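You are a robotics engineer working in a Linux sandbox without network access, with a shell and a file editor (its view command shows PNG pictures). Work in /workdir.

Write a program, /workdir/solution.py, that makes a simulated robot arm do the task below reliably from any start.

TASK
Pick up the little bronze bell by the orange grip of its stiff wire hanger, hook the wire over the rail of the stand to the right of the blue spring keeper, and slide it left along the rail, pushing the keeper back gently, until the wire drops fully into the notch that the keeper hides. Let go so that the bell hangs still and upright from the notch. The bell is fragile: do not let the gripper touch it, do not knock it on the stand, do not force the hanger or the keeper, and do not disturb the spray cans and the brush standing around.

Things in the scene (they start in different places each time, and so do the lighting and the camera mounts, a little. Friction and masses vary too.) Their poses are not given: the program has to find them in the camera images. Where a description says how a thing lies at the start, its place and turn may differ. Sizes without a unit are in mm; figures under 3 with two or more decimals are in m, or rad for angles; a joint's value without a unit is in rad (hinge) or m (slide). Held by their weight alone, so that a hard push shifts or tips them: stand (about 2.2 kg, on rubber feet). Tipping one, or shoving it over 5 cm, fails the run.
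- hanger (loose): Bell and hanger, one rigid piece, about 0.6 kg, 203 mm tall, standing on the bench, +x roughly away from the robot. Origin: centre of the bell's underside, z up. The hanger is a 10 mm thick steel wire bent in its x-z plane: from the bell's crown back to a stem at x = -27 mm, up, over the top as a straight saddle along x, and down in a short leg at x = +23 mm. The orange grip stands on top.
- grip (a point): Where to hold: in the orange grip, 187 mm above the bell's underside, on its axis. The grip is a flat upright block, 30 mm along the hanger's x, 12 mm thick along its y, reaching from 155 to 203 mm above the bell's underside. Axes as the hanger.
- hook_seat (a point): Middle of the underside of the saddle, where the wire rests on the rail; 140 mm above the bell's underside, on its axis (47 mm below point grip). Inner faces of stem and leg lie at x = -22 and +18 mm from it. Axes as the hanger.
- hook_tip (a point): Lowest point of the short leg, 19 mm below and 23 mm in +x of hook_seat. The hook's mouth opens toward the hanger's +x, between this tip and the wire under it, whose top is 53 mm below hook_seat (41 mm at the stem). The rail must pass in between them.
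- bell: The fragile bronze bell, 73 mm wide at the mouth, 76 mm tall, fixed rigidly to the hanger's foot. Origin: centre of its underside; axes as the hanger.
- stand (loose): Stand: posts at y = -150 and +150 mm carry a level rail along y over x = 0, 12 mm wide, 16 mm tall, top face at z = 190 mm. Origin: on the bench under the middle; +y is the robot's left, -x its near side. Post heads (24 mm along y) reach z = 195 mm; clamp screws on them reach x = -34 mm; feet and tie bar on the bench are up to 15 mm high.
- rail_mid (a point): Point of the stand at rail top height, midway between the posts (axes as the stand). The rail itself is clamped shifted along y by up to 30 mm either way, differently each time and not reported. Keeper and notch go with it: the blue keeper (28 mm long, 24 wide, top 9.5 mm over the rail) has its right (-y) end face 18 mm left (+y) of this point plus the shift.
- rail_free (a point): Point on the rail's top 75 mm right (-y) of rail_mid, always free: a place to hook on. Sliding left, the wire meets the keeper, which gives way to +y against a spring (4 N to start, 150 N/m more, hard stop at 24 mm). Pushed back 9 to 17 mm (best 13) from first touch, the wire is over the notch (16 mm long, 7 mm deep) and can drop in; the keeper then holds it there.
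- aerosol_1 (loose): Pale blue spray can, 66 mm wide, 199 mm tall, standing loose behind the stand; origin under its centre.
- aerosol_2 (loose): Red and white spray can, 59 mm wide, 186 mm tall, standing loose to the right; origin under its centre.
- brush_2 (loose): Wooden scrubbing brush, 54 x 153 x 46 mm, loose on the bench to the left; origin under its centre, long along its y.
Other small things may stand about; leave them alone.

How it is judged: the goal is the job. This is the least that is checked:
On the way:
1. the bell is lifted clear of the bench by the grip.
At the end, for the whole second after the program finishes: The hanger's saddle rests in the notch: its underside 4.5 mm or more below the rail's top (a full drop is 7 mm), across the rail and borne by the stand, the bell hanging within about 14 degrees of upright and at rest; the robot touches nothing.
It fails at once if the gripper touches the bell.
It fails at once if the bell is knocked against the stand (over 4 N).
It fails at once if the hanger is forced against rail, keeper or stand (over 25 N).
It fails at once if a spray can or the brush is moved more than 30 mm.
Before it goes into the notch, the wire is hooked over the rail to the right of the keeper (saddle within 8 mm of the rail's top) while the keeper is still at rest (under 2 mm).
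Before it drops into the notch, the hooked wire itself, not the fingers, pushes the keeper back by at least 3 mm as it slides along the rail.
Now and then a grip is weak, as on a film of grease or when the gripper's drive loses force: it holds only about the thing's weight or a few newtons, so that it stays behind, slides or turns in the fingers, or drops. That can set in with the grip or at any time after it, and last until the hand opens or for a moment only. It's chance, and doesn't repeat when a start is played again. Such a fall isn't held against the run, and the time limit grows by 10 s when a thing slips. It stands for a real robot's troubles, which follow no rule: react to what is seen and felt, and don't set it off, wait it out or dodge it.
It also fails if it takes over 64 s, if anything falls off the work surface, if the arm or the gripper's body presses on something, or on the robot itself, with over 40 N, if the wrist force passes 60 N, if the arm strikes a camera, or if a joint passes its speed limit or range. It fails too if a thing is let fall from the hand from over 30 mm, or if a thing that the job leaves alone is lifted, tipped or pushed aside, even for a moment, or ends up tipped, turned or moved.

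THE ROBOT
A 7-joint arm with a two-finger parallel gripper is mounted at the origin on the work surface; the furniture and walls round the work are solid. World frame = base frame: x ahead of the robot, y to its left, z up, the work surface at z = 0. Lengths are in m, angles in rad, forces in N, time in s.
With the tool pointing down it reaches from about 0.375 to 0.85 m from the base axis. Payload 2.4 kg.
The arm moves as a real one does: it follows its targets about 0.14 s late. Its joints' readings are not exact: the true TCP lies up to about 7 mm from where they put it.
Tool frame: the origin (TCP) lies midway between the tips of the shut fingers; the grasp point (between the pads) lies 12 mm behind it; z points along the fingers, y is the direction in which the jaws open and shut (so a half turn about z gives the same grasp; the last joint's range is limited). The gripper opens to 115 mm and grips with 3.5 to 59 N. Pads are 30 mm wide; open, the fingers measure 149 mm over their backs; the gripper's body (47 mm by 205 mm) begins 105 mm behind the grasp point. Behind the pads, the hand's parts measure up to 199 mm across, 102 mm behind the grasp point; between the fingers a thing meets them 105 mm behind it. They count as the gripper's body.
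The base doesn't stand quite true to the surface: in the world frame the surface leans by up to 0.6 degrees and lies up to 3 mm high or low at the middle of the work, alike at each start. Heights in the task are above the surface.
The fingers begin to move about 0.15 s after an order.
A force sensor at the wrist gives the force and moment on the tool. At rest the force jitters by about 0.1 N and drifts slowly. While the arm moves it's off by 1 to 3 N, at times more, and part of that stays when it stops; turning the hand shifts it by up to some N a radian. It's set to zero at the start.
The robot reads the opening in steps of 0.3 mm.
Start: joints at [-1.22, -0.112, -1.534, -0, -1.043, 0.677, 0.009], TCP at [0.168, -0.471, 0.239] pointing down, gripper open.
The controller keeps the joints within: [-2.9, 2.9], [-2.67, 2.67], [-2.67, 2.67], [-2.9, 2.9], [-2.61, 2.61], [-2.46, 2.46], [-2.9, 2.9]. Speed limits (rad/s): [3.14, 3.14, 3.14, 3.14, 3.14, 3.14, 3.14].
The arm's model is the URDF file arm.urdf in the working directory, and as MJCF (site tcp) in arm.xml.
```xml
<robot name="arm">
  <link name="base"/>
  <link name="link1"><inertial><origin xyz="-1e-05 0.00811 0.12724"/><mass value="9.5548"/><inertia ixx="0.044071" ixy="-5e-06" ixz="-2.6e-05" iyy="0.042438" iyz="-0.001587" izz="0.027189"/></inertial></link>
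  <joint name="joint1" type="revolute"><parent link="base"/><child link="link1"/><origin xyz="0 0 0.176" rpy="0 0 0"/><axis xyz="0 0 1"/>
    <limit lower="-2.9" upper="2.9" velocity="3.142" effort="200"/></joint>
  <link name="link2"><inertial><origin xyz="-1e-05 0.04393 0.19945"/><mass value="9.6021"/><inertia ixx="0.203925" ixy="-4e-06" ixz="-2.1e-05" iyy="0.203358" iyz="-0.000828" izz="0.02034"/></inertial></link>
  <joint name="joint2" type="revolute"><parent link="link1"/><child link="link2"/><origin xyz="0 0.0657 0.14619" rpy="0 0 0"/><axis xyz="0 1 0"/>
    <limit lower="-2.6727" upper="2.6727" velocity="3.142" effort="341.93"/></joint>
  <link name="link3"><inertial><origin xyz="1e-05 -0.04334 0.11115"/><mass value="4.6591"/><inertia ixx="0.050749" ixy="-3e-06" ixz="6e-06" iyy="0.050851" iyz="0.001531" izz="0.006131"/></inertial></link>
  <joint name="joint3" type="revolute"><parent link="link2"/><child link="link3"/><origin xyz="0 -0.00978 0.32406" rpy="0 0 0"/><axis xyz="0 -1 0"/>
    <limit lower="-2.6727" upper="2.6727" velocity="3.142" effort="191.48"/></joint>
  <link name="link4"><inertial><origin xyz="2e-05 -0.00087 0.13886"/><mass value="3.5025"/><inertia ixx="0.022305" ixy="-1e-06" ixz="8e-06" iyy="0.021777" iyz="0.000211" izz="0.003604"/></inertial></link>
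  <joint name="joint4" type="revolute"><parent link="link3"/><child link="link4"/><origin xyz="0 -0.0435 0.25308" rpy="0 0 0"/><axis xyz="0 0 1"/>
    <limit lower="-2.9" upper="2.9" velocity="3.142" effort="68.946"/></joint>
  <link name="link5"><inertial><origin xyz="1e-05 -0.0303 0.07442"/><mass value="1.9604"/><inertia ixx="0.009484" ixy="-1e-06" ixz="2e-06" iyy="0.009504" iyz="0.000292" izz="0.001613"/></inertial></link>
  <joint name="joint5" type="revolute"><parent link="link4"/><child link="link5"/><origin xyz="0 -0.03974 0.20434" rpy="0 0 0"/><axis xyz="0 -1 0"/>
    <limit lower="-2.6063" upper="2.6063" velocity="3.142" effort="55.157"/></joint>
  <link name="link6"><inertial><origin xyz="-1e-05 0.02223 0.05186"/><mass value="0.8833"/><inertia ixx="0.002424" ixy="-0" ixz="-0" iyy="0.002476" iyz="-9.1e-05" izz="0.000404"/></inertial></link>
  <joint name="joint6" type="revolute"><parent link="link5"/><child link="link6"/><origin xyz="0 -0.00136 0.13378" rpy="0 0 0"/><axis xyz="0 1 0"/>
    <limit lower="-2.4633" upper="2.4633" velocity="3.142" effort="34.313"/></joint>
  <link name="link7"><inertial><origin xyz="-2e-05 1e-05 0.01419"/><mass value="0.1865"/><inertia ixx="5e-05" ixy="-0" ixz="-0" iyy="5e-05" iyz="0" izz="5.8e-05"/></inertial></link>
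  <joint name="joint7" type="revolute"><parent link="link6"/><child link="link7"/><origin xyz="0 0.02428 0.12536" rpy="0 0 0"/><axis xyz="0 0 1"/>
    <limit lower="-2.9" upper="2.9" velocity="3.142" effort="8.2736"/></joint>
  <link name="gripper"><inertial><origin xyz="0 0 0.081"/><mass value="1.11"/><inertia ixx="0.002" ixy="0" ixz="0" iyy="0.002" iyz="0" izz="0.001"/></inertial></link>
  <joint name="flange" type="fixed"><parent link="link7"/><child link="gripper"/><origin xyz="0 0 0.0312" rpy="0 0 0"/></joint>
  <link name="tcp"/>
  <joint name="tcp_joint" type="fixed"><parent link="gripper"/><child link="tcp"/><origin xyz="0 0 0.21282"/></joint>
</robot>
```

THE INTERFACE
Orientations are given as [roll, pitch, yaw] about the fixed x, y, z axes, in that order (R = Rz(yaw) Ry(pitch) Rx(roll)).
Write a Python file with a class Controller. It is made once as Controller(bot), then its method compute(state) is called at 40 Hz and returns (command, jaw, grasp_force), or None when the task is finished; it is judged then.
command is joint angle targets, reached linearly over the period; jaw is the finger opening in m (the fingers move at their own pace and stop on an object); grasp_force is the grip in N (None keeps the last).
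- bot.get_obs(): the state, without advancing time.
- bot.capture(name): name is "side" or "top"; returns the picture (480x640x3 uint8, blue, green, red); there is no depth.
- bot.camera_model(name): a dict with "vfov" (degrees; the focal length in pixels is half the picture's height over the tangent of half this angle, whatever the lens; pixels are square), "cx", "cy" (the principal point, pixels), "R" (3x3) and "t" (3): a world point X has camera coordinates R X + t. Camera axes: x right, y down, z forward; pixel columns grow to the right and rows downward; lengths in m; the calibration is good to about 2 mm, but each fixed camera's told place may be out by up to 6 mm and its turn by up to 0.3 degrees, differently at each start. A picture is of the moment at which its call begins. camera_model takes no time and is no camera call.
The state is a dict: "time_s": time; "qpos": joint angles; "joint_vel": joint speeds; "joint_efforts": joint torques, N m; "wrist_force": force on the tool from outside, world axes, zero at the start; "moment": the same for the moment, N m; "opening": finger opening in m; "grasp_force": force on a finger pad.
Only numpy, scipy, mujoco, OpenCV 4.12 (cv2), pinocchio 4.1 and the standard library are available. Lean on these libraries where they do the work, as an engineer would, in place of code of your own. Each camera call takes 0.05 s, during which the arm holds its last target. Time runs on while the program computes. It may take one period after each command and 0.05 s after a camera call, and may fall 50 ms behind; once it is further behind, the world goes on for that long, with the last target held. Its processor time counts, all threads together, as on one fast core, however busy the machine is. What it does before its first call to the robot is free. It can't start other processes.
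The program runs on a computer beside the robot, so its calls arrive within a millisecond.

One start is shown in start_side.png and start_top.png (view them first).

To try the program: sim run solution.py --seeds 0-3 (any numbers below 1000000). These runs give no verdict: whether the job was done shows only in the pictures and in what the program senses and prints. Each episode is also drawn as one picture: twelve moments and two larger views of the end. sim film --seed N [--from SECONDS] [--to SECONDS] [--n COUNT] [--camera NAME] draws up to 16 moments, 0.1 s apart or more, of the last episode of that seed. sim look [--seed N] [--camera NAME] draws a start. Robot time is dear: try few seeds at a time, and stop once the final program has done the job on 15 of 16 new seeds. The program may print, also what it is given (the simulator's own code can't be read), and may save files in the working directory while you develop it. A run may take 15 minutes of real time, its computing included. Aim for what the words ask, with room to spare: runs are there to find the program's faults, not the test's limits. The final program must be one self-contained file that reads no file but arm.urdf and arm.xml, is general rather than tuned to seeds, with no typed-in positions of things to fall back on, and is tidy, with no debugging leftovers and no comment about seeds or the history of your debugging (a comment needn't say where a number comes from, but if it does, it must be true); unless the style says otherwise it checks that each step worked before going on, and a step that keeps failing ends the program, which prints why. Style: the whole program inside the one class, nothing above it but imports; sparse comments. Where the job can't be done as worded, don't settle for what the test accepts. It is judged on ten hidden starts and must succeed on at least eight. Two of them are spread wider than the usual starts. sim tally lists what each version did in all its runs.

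View /workdir/start_side.png

View /workdir/start_top.png

```bash
cd /workdir; ls -la; cat arm.xml; sim --help; sim run --help; nproc; python -V
```

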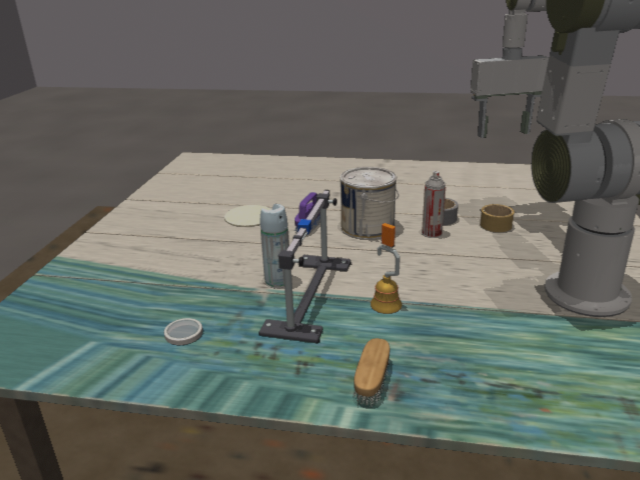

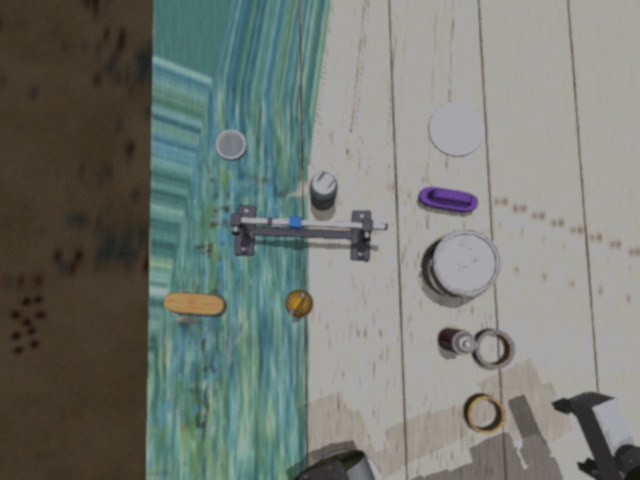

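```text
total 720
drwxr-xr-x  3 agent agent   4096 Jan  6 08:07 .
drwxr-xr-x 23 root  root    4096 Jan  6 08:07 ..
-rw-r--r--  1 agent agent   3492 Jan  1  1970 arm.urdf
-rw-r--r--  1 agent agent   2429 Jan  1  1970 arm.xml
drwxr-xr-x  2 agent agent   4096 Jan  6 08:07 pics
-rw-r--r--  1 agent agent 311775 Jan  1  1970 start_side.png
-rw-r--r--  1 agent agent 399595 Jan  1  1970 start_top.png
<mujoco model="arm">
  <compiler angle="radian" eulerseq="XYZ"/>
  <worldbody>
    <body name="link1" pos="0 0 0.176" euler="0 0 0">
      <joint name="joint1" axis="0 0 1" range="-2.9 2.9" armature="3.41"/>
      <inertial pos="-1e-05 0.00811 0.12724" mass="9.5548" fullinertia="0.044071 0.042438 0.027189 -5e-06 -2.6e-05 -0.001587"/>
      <body name="link2" pos="0 0.0657 0.14619" euler="0 0 0">
        <joint name="joint2" axis="0 1 0" range="-2.6727 2.6727" armature="8.64"/>
        <inertial pos="-1e-05 0.04393 0.19945" mass="9.6021" fullinertia="0.203925 0.203358 0.02034 -4e-06 -2.1e-05 -0.000828"/>
        <body name="link3" pos="0 -0.00978 0.32406" euler="0 0 0">
          <joint name="joint3" axis="0 -1 0" range="-2.6727 2.6727" armature="3.05"/>
          <inertial pos="1e-05 -0.04334 0.11115" mass="4.6591" fullinertia="0.050749 0.050851 0.006131 -3e-06 6e-06 0.001531"/>
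          <body name="link4" pos="0 -0.0435 0.25308" euler="0 0 0">
            <joint name="joint4" axis="0 0 1" range="-2.9 2.9" armature="0.569"/>
            <inertial pos="2e-05 -0.00087 0.13886" mass="3.5025" fullinertia="0.022305 0.021777 0.003604 -1e-06 8e-06 0.000211"/>
            <body name="link5" pos="0 -0.03974 0.20434" euler="0 0 0">
              <joint name="joint5" axis="0 -1 0" range="-2.6063 2.6063" armature="0.381"/>
              <inertial pos="1e-05 -0.0303 0.07442" mass="1.9604" fullinertia="0.009484 0.009504 0.001613 -1e-06 2e-06 0.000292"/>
              <body name="link6" pos="0 -0.00136 0.13378" euler="0 0 0">
                <joint name="joint6" axis="0 1 0" range="-2.4633 2.4633" armature="0.202"/>
                <inertial pos="-1e-05 0.02223 0.05186" mass="0.8833" fullinertia="0.002424 0.002476 0.000404 -0 -0 -9.1e-05"/>
                <body name="link7" pos="0 0.02428 0.12536" euler="0 0 0">
                  <joint name="joint7" axis="0 0 1" range="-2.9 2.9" armature="0.0206"/>
                  <inertial pos="-2e-05 1e-05 0.01419" mass="0.1865" fullinertia="5e-05 5e-05 5.8e-05 -0 -0 0"/>
                  <body name="gripper" pos="0 0 0.0312" euler="0 0 0">
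                    <inertial pos="0 0 0.081" mass="1.11" diaginertia="0.002 0.002 0.001"/>
                    <site name="tcp" pos="0 0 0.21282"/>
                  </body>
                </body>
              </body>
            </body>
          </body>
        </body>
      </body>
    </body>
  </worldbody>
</mujoco>usage: sim [-h] {run,look,film,tally} ...

positional arguments:
  {run,look,film,tally}

options:
  -h, --help            show this help message and exit
usage: sim run [-h] [--seeds SEEDS] [--film] program

positional arguments:
  program

options:
  -h, --help     show this help message and exit
  --seeds SEEDS
  --film
4
Python 3.13.15
```

```bash
cd /workdir; sim look --help; sim film --help; mkdir -p d; cat > grab.py <<'E'
import numpy as np, cv2, pickle, time, os
class Controller:
    def __init__(s,bot):
        s.bot=bot
        d={n:[bot.capture(n) for _ in range(3)] for n in('side','top')}
        d['cam']={n:bot.camera_model(n) for n in('side','top')}
        d['obs']=bot.get_obs()
        k=len(os.listdir('/workdir/d'))
        pickle.dump(d,open(f'/workdir/d/s{k}.pkl','wb'))
        print(d['cam'],d['obs'])
    def compute(s,st): return None
E
time sim run grab.py --seeds 0-1; ls d pics
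```

```text
usage: sim look [-h] [--seed SEED] [--camera CAMERA]

options:
  -h, --help       show this help message and exit
  --seed SEED
  --camera CAMERA
usage: sim film [-h] [--seed SEED] [--from START] [--to STOP] [--n N]
                [--camera CAMERA]

options:
  -h, --help       show this help message and exit
  --seed SEED
  --from START
  --to STOP
  --n N
  --camera CAMERA
seed 0: ran (1.6 s)
  peaks (forces smoothed over 0.04 s; joint_speed as a share of its limit): {'wrist_N': 1.13, 'joint_speed': 0.01}
  printed:
    {'side': {'vfov': 45.287981544430146, 'cx': 322.98001751956167, 'cy': 241.5382480105856, 'R': array([[-0.98579534, -0.16719957, -0.01587001],
           [-0.06075478,  0.44309981, -0.89441121],
           [ 0.15657717, -0.88074222, -0.4469639 ]]), 't': array([0.58906536, 0.13251113, 1.33482503])}, 'top': {'vfov': 45.9420353540407, 'cx': 317.8410848518722, 'cy': 237.65100698004565, 'R': array([[ 0.0026218 , -0.99994897,  0.00975583],
           [-0.99186397, -0.00384204, -0.1272443 ],
           [ 0.12727529, -0.00934285, -0.99182343]]), 't': array([0.06748438, 0.6192982 , 1.36667009])}} {'time_s': 0.3, 'qpos': array([-1.22021706e+00, -1.06317116e-01, -1.54463562e+00, -1.84156802e-06,
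           -1.04553572e+00,  6.76798219e-01,  8.79944269e-03]), 'joint_vel': array([-0.00079229, -0.01323229,  0.01611283, -0.0032866 ,  0.00776286,
           -0.00219172,  0.00175028]), 'joint_efforts': array([ 8.15456119e-02, -3.40255981e+01,  3.90398065e+01, -4.03623670e+00,
            2.72017727e+00,  7.99126601e-02, -3.04920126e-03]), 'wrist_force': array([-0.26942188,  0.11634241, -0.37621248]), 'moment': array([0.01340888, 0.00491499, 0.00766017]), 'grasp_force': 0.0, 'opening': 0.11518099999999999}
seed 1: ran (1.6 s)
  peaks (forces smoothed over 0.04 s; joint_speed as a share of its limit): {'wrist_N': 1.13, 'joint_speed': 0.01}
  printed:
    {'side': {'vfov': 45.287981544430146, 'cx': 322.98001751956167, 'cy': 241.5382480105856, 'R': array([[-0.98851581, -0.15074059, -0.01066647],
           [-0.060533  ,  0.45965503, -0.88603217],
           [ 0.13846391, -0.87521113, -0.46350104]]), 't': array([0.58462234, 0.12551202, 1.35984527])}, 'top': {'vfov': 45.9420353540407, 'cx': 317.8410848518722, 'cy': 237.65100698004565, 'R': array([[-0.019271  , -0.9997369 ,  0.01243986],
           [-0.99451315,  0.01788778, -0.10307095],
           [ 0.10282131, -0.01435788, -0.99459621]]), 't': array([0.06258314, 0.58354967, 1.37731239])}} {'time_s': 0.3, 'qpos': array([-1.22022110e+00, -1.06315918e-01, -1.54463519e+00, -3.81793031e-06,
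           -1.04553522e+00,  6.76801623e-01,  8.80052027e-03]), 'joint_vel': array([ 0.00157057, -0.01265889,  0.01740282, -0.00337604,  0.00878954,
           -0.00149124,  0.00058526]), 'joint_efforts': array([ 1.73273946e-02, -3.40557269e+01,  3.90180697e+01, -4.07172417e+00,
            2.70497158e+00,  8.60065390e-02,  4.24611545e-02]), 'wrist_force': array([-0.13709846,  0.19182217, -0.35088524]), 'moment': array([ 0.01299677, -0.00334848, -0.00517343]), 'grasp_force': 0.0, 'opening': 0.11518099999999999}
2 run
d:
s0.pkl
s1.pkl

pics:

real	0m7.480s
user	0m0.040s
sys	0m0.000s
```

```bash
cd /workdir; sed -i '/print/d' grab.py; sim run grab.py --seeds 2-11 >/dev/null; ls d; sim look --seed 3; ls . pics; cat > v.py <<'E'
import pickle,cv2,numpy as np
D=[pickle.load(open(f'd/s{k}.pkl','rb')) for k in range(12)]
for n in('side','top'):
    im=[d[n][0] for d in D]
    cv2.imwrite(f'm_{n}.png',np.vstack([np.hstack(im[i:i+3]) for i in range(0,12,3)]))
for d in D:
    print([np.round(-d['cam'][n]['R'].T@d['cam'][n]['t'],3) for n in('side','top')], np.std(d['top'][0].astype(float)-d['top'][1]))
E
python v.py
```

View /workdir/m_side.png

View /workdir/m_top.png

```text
s0.pkl
s1.pkl
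s10.pkl
s11.pkl
s2.pkl
s3.pkl
s4.pkl
s5.pkl
s6.pkl
s7.pkl
s8.pkl
s9.pkl
picture: /workdir/pics/look_1.png
.:
arm.urdf
arm.xml
d
grab.py
pics
start_side.png
start_top.png

pics:
look_1.png
[array([0.397, 1.221, 0.748]), array([0.44 , 0.072, 1.429])] 1.7942809212456667
[array([0.38 , 1.215, 0.724]), array([0.44 , 0.083, 1.434])] 1.7618767886772757
[array([0.379, 1.213, 0.739]), array([0.441, 0.064, 1.453])] 1.7945950269830258
[array([0.402, 1.215, 0.743]), array([0.426, 0.065, 1.458])] 1.7632382889873244
[array([0.408, 1.21 , 0.734]), array([0.416, 0.071, 1.456])] 1.8470782651429418
[array([0.386, 1.222, 0.748]), array([0.442, 0.07 , 1.426])] 1.8149444957222363
[array([0.382, 1.211, 0.749]), array([0.424, 0.052, 1.457])] 1.8907624872689344
[array([0.382, 1.196, 0.719]), array([0.441, 0.081, 1.426])] 1.9093453761263033
[array([0.408, 1.224, 0.742]), array([0.415, 0.077, 1.448])] 1.8049178738466722
[array([0.398, 1.196, 0.732]), array([0.414, 0.066, 1.453])] 1.8088628428505011
[array([0.394, 1.236, 0.724]), array([0.429, 0.067, 1.46 ])] 1.743726765941576
[array([0.385, 1.213, 0.73 ]), array([0.417, 0.069, 1.427])] 1.7438981744724198
```

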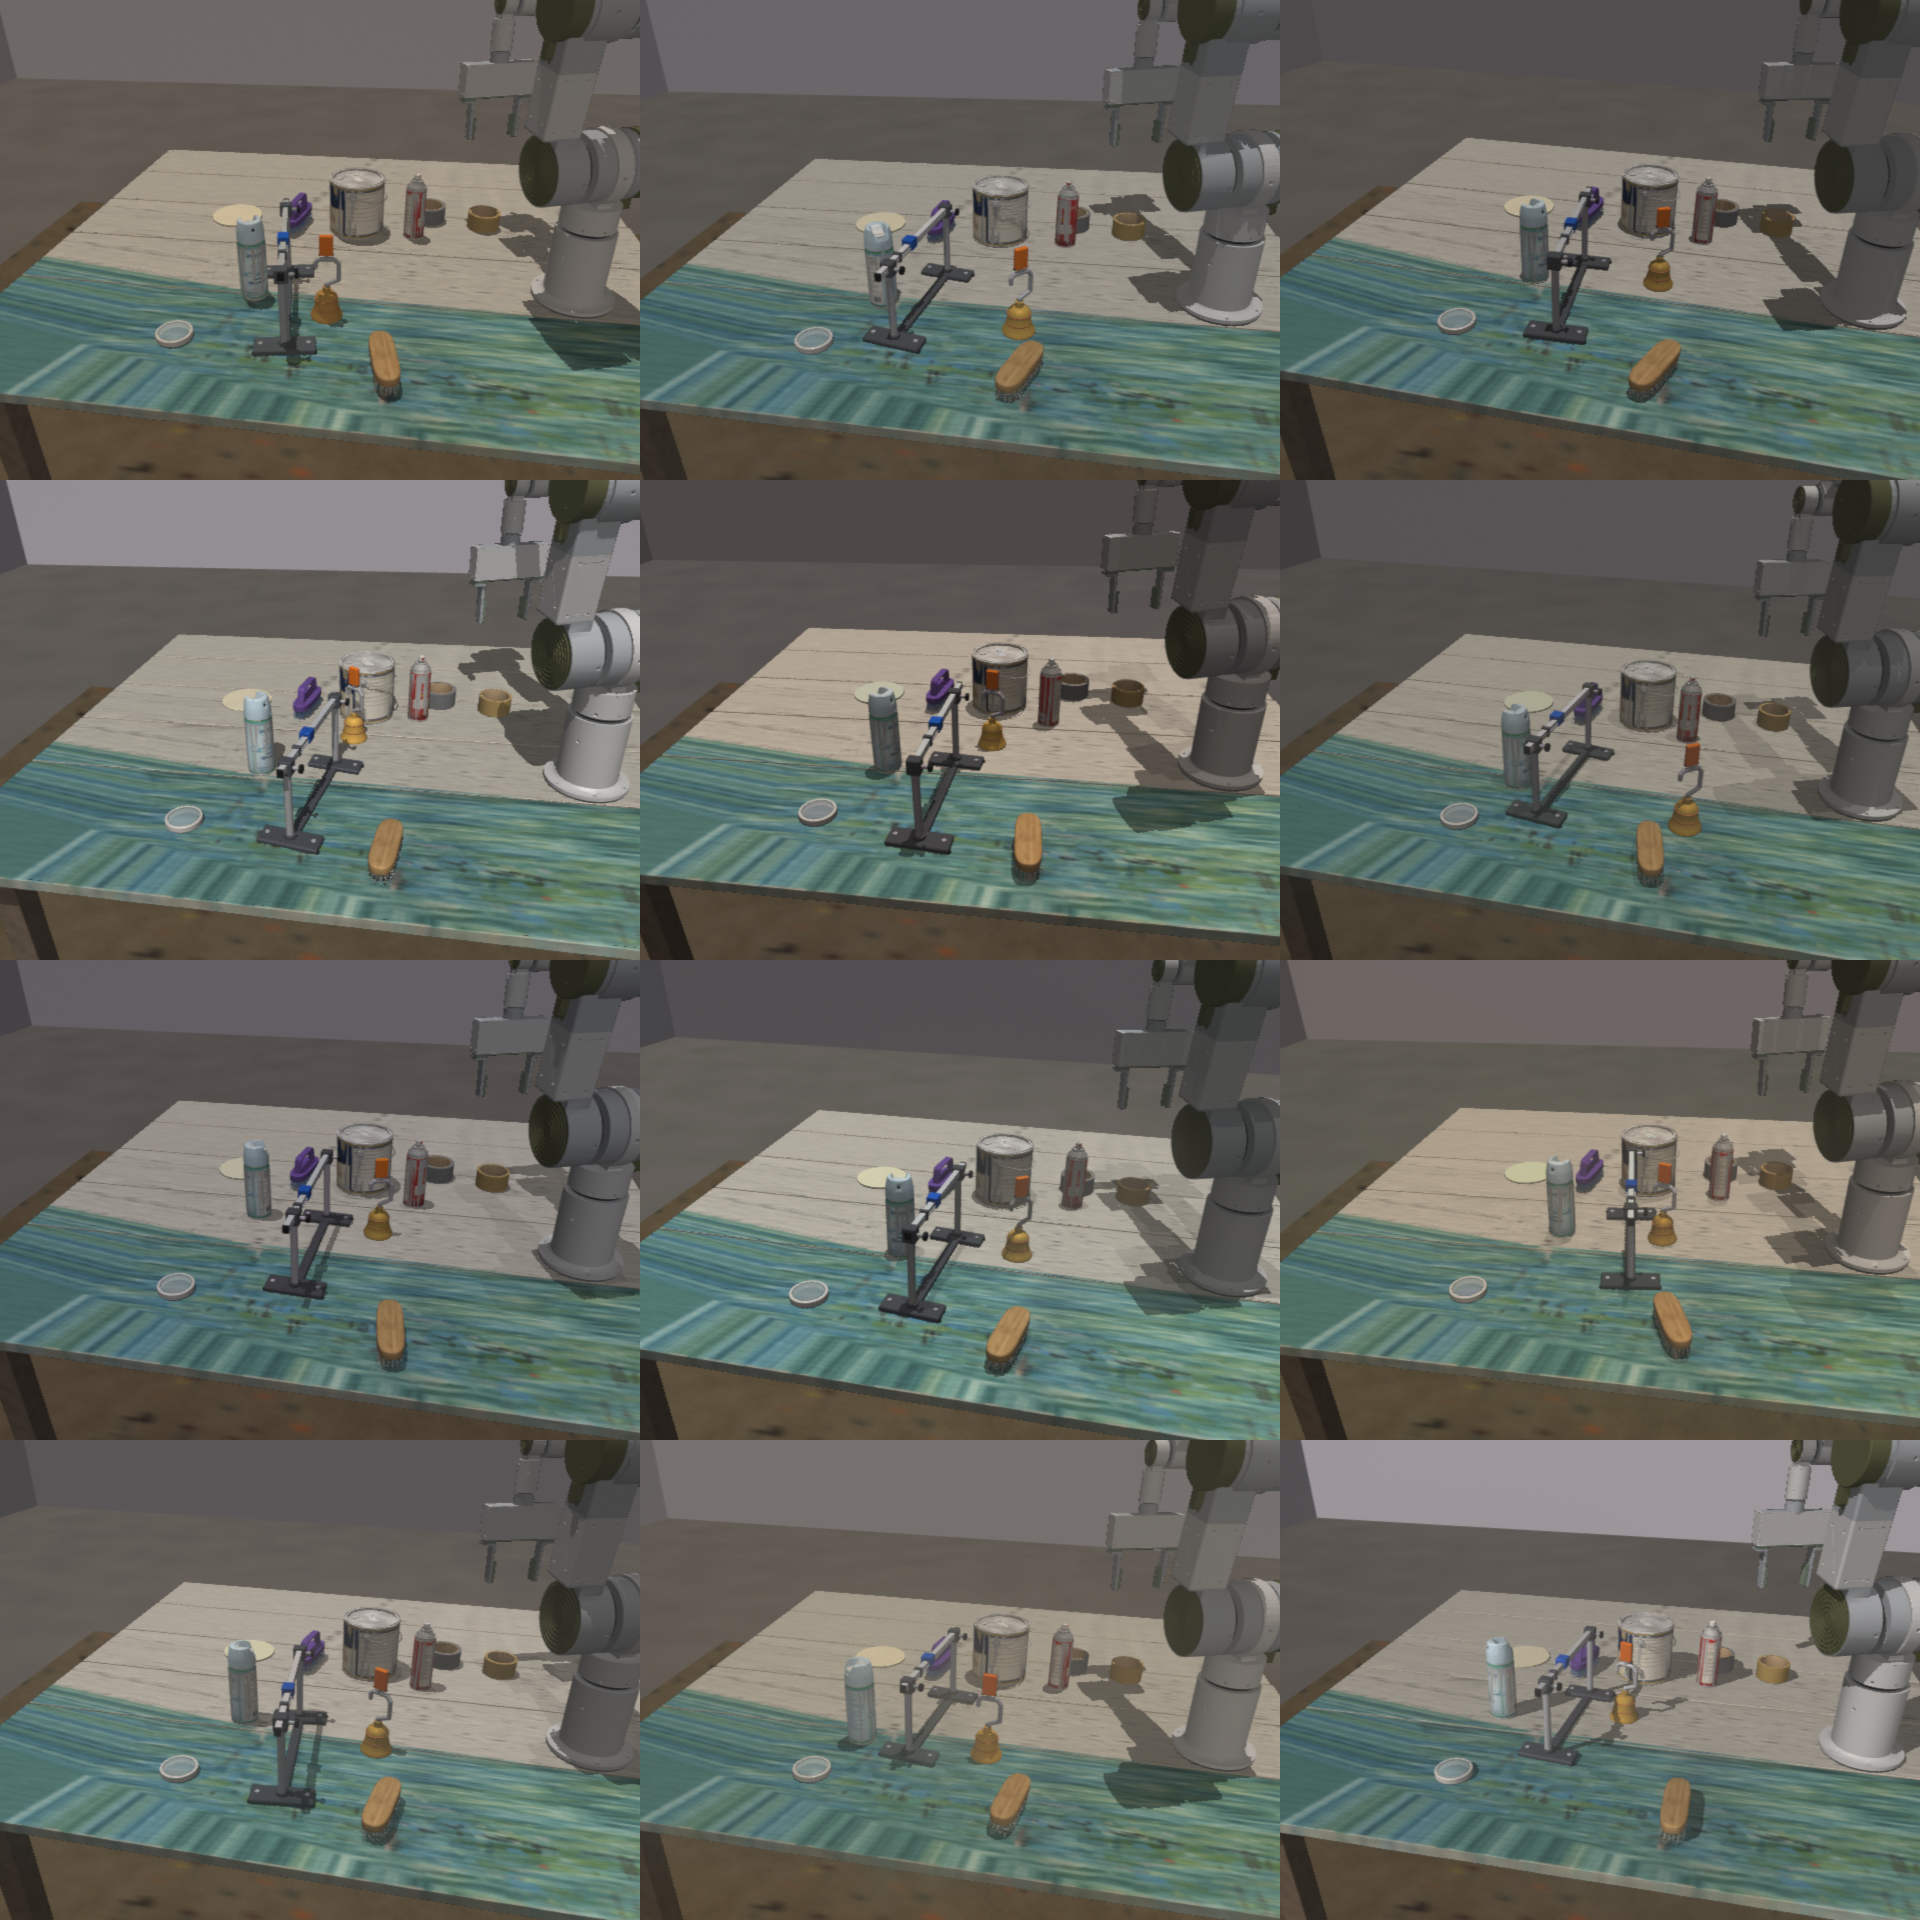

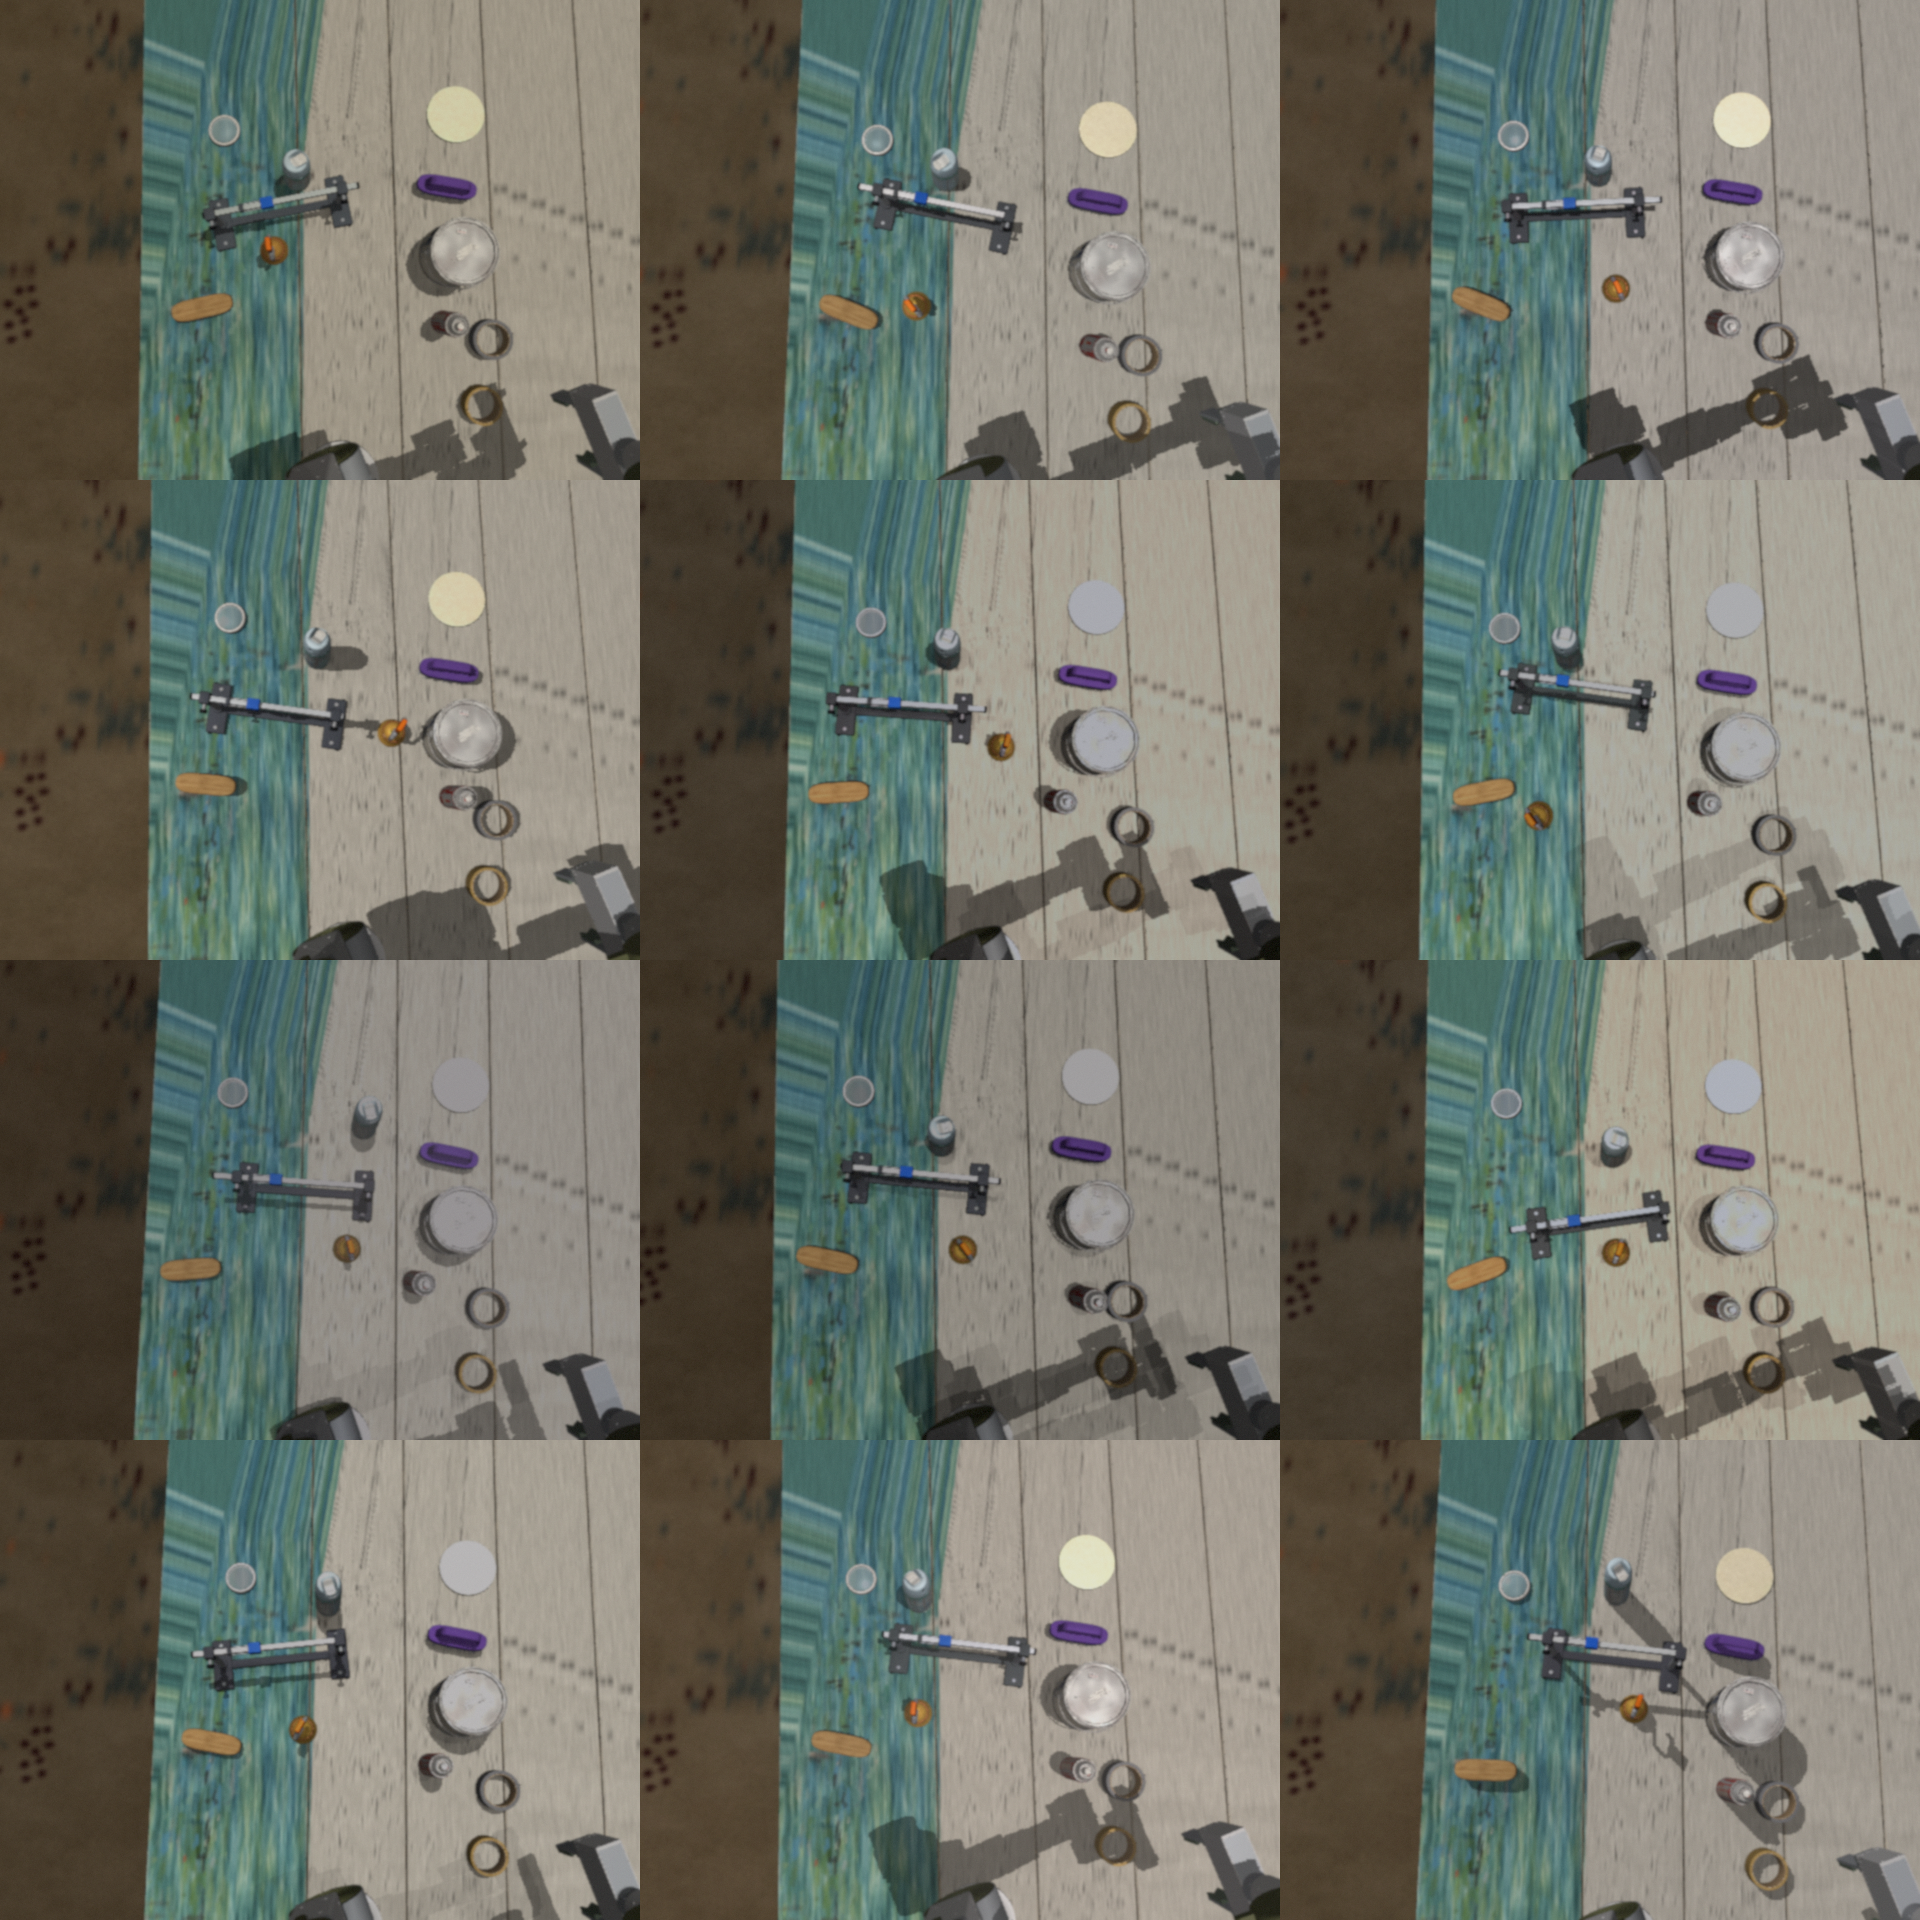

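```bash
cd /workdir; cat > v2.py <<'E'
import pickle,cv2,numpy as np
D=[pickle.load(open(f'd/s{k}.pkl','rb')) for k in range(12)]
T=[(272,250),(276,305),(336,288),(392,252),(360,265),(258,335),(346,288),(322,290),(336,292),(302,290),(277,272),(354,268)]
S=[(326,278),(379,292),(381,250),(354,225),(352,228),(408,308),(380,240),(380,258),(384,243),(378,272),(348,278),(346,242)]
def crop(im,c,w,h,z): return cv2.resize(im[c[1]-h:c[1]+h,c[0]-w:c[0]+w],None,fx=z,fy=z,interpolation=cv2.INTER_CUBIC)
av=lambda l:np.clip(np.mean(l,0)*1.4,0,255).astype(np.uint8)
a=[np.vstack([crop(av(d['top']),t,20,20,7),crop(av(d['side']),s,28,55,5)]) for d,t,s in zip(D,T,S)]
cv2.imwrite('z.png',np.vstack([np.hstack(a[:6]),np.hstack(a[6:])]))
a=[np.hstack([crop(av(D[k]['top']),(290,215),100,45,6),crop(av(D[k]['side']),(290,245),60,45,6)]) for k in (0,1,4)]
cv2.imwrite('z2.png',np.vstack(a))
E
python v2.py
```

View /workdir/z.png

View /workdir/z2.png

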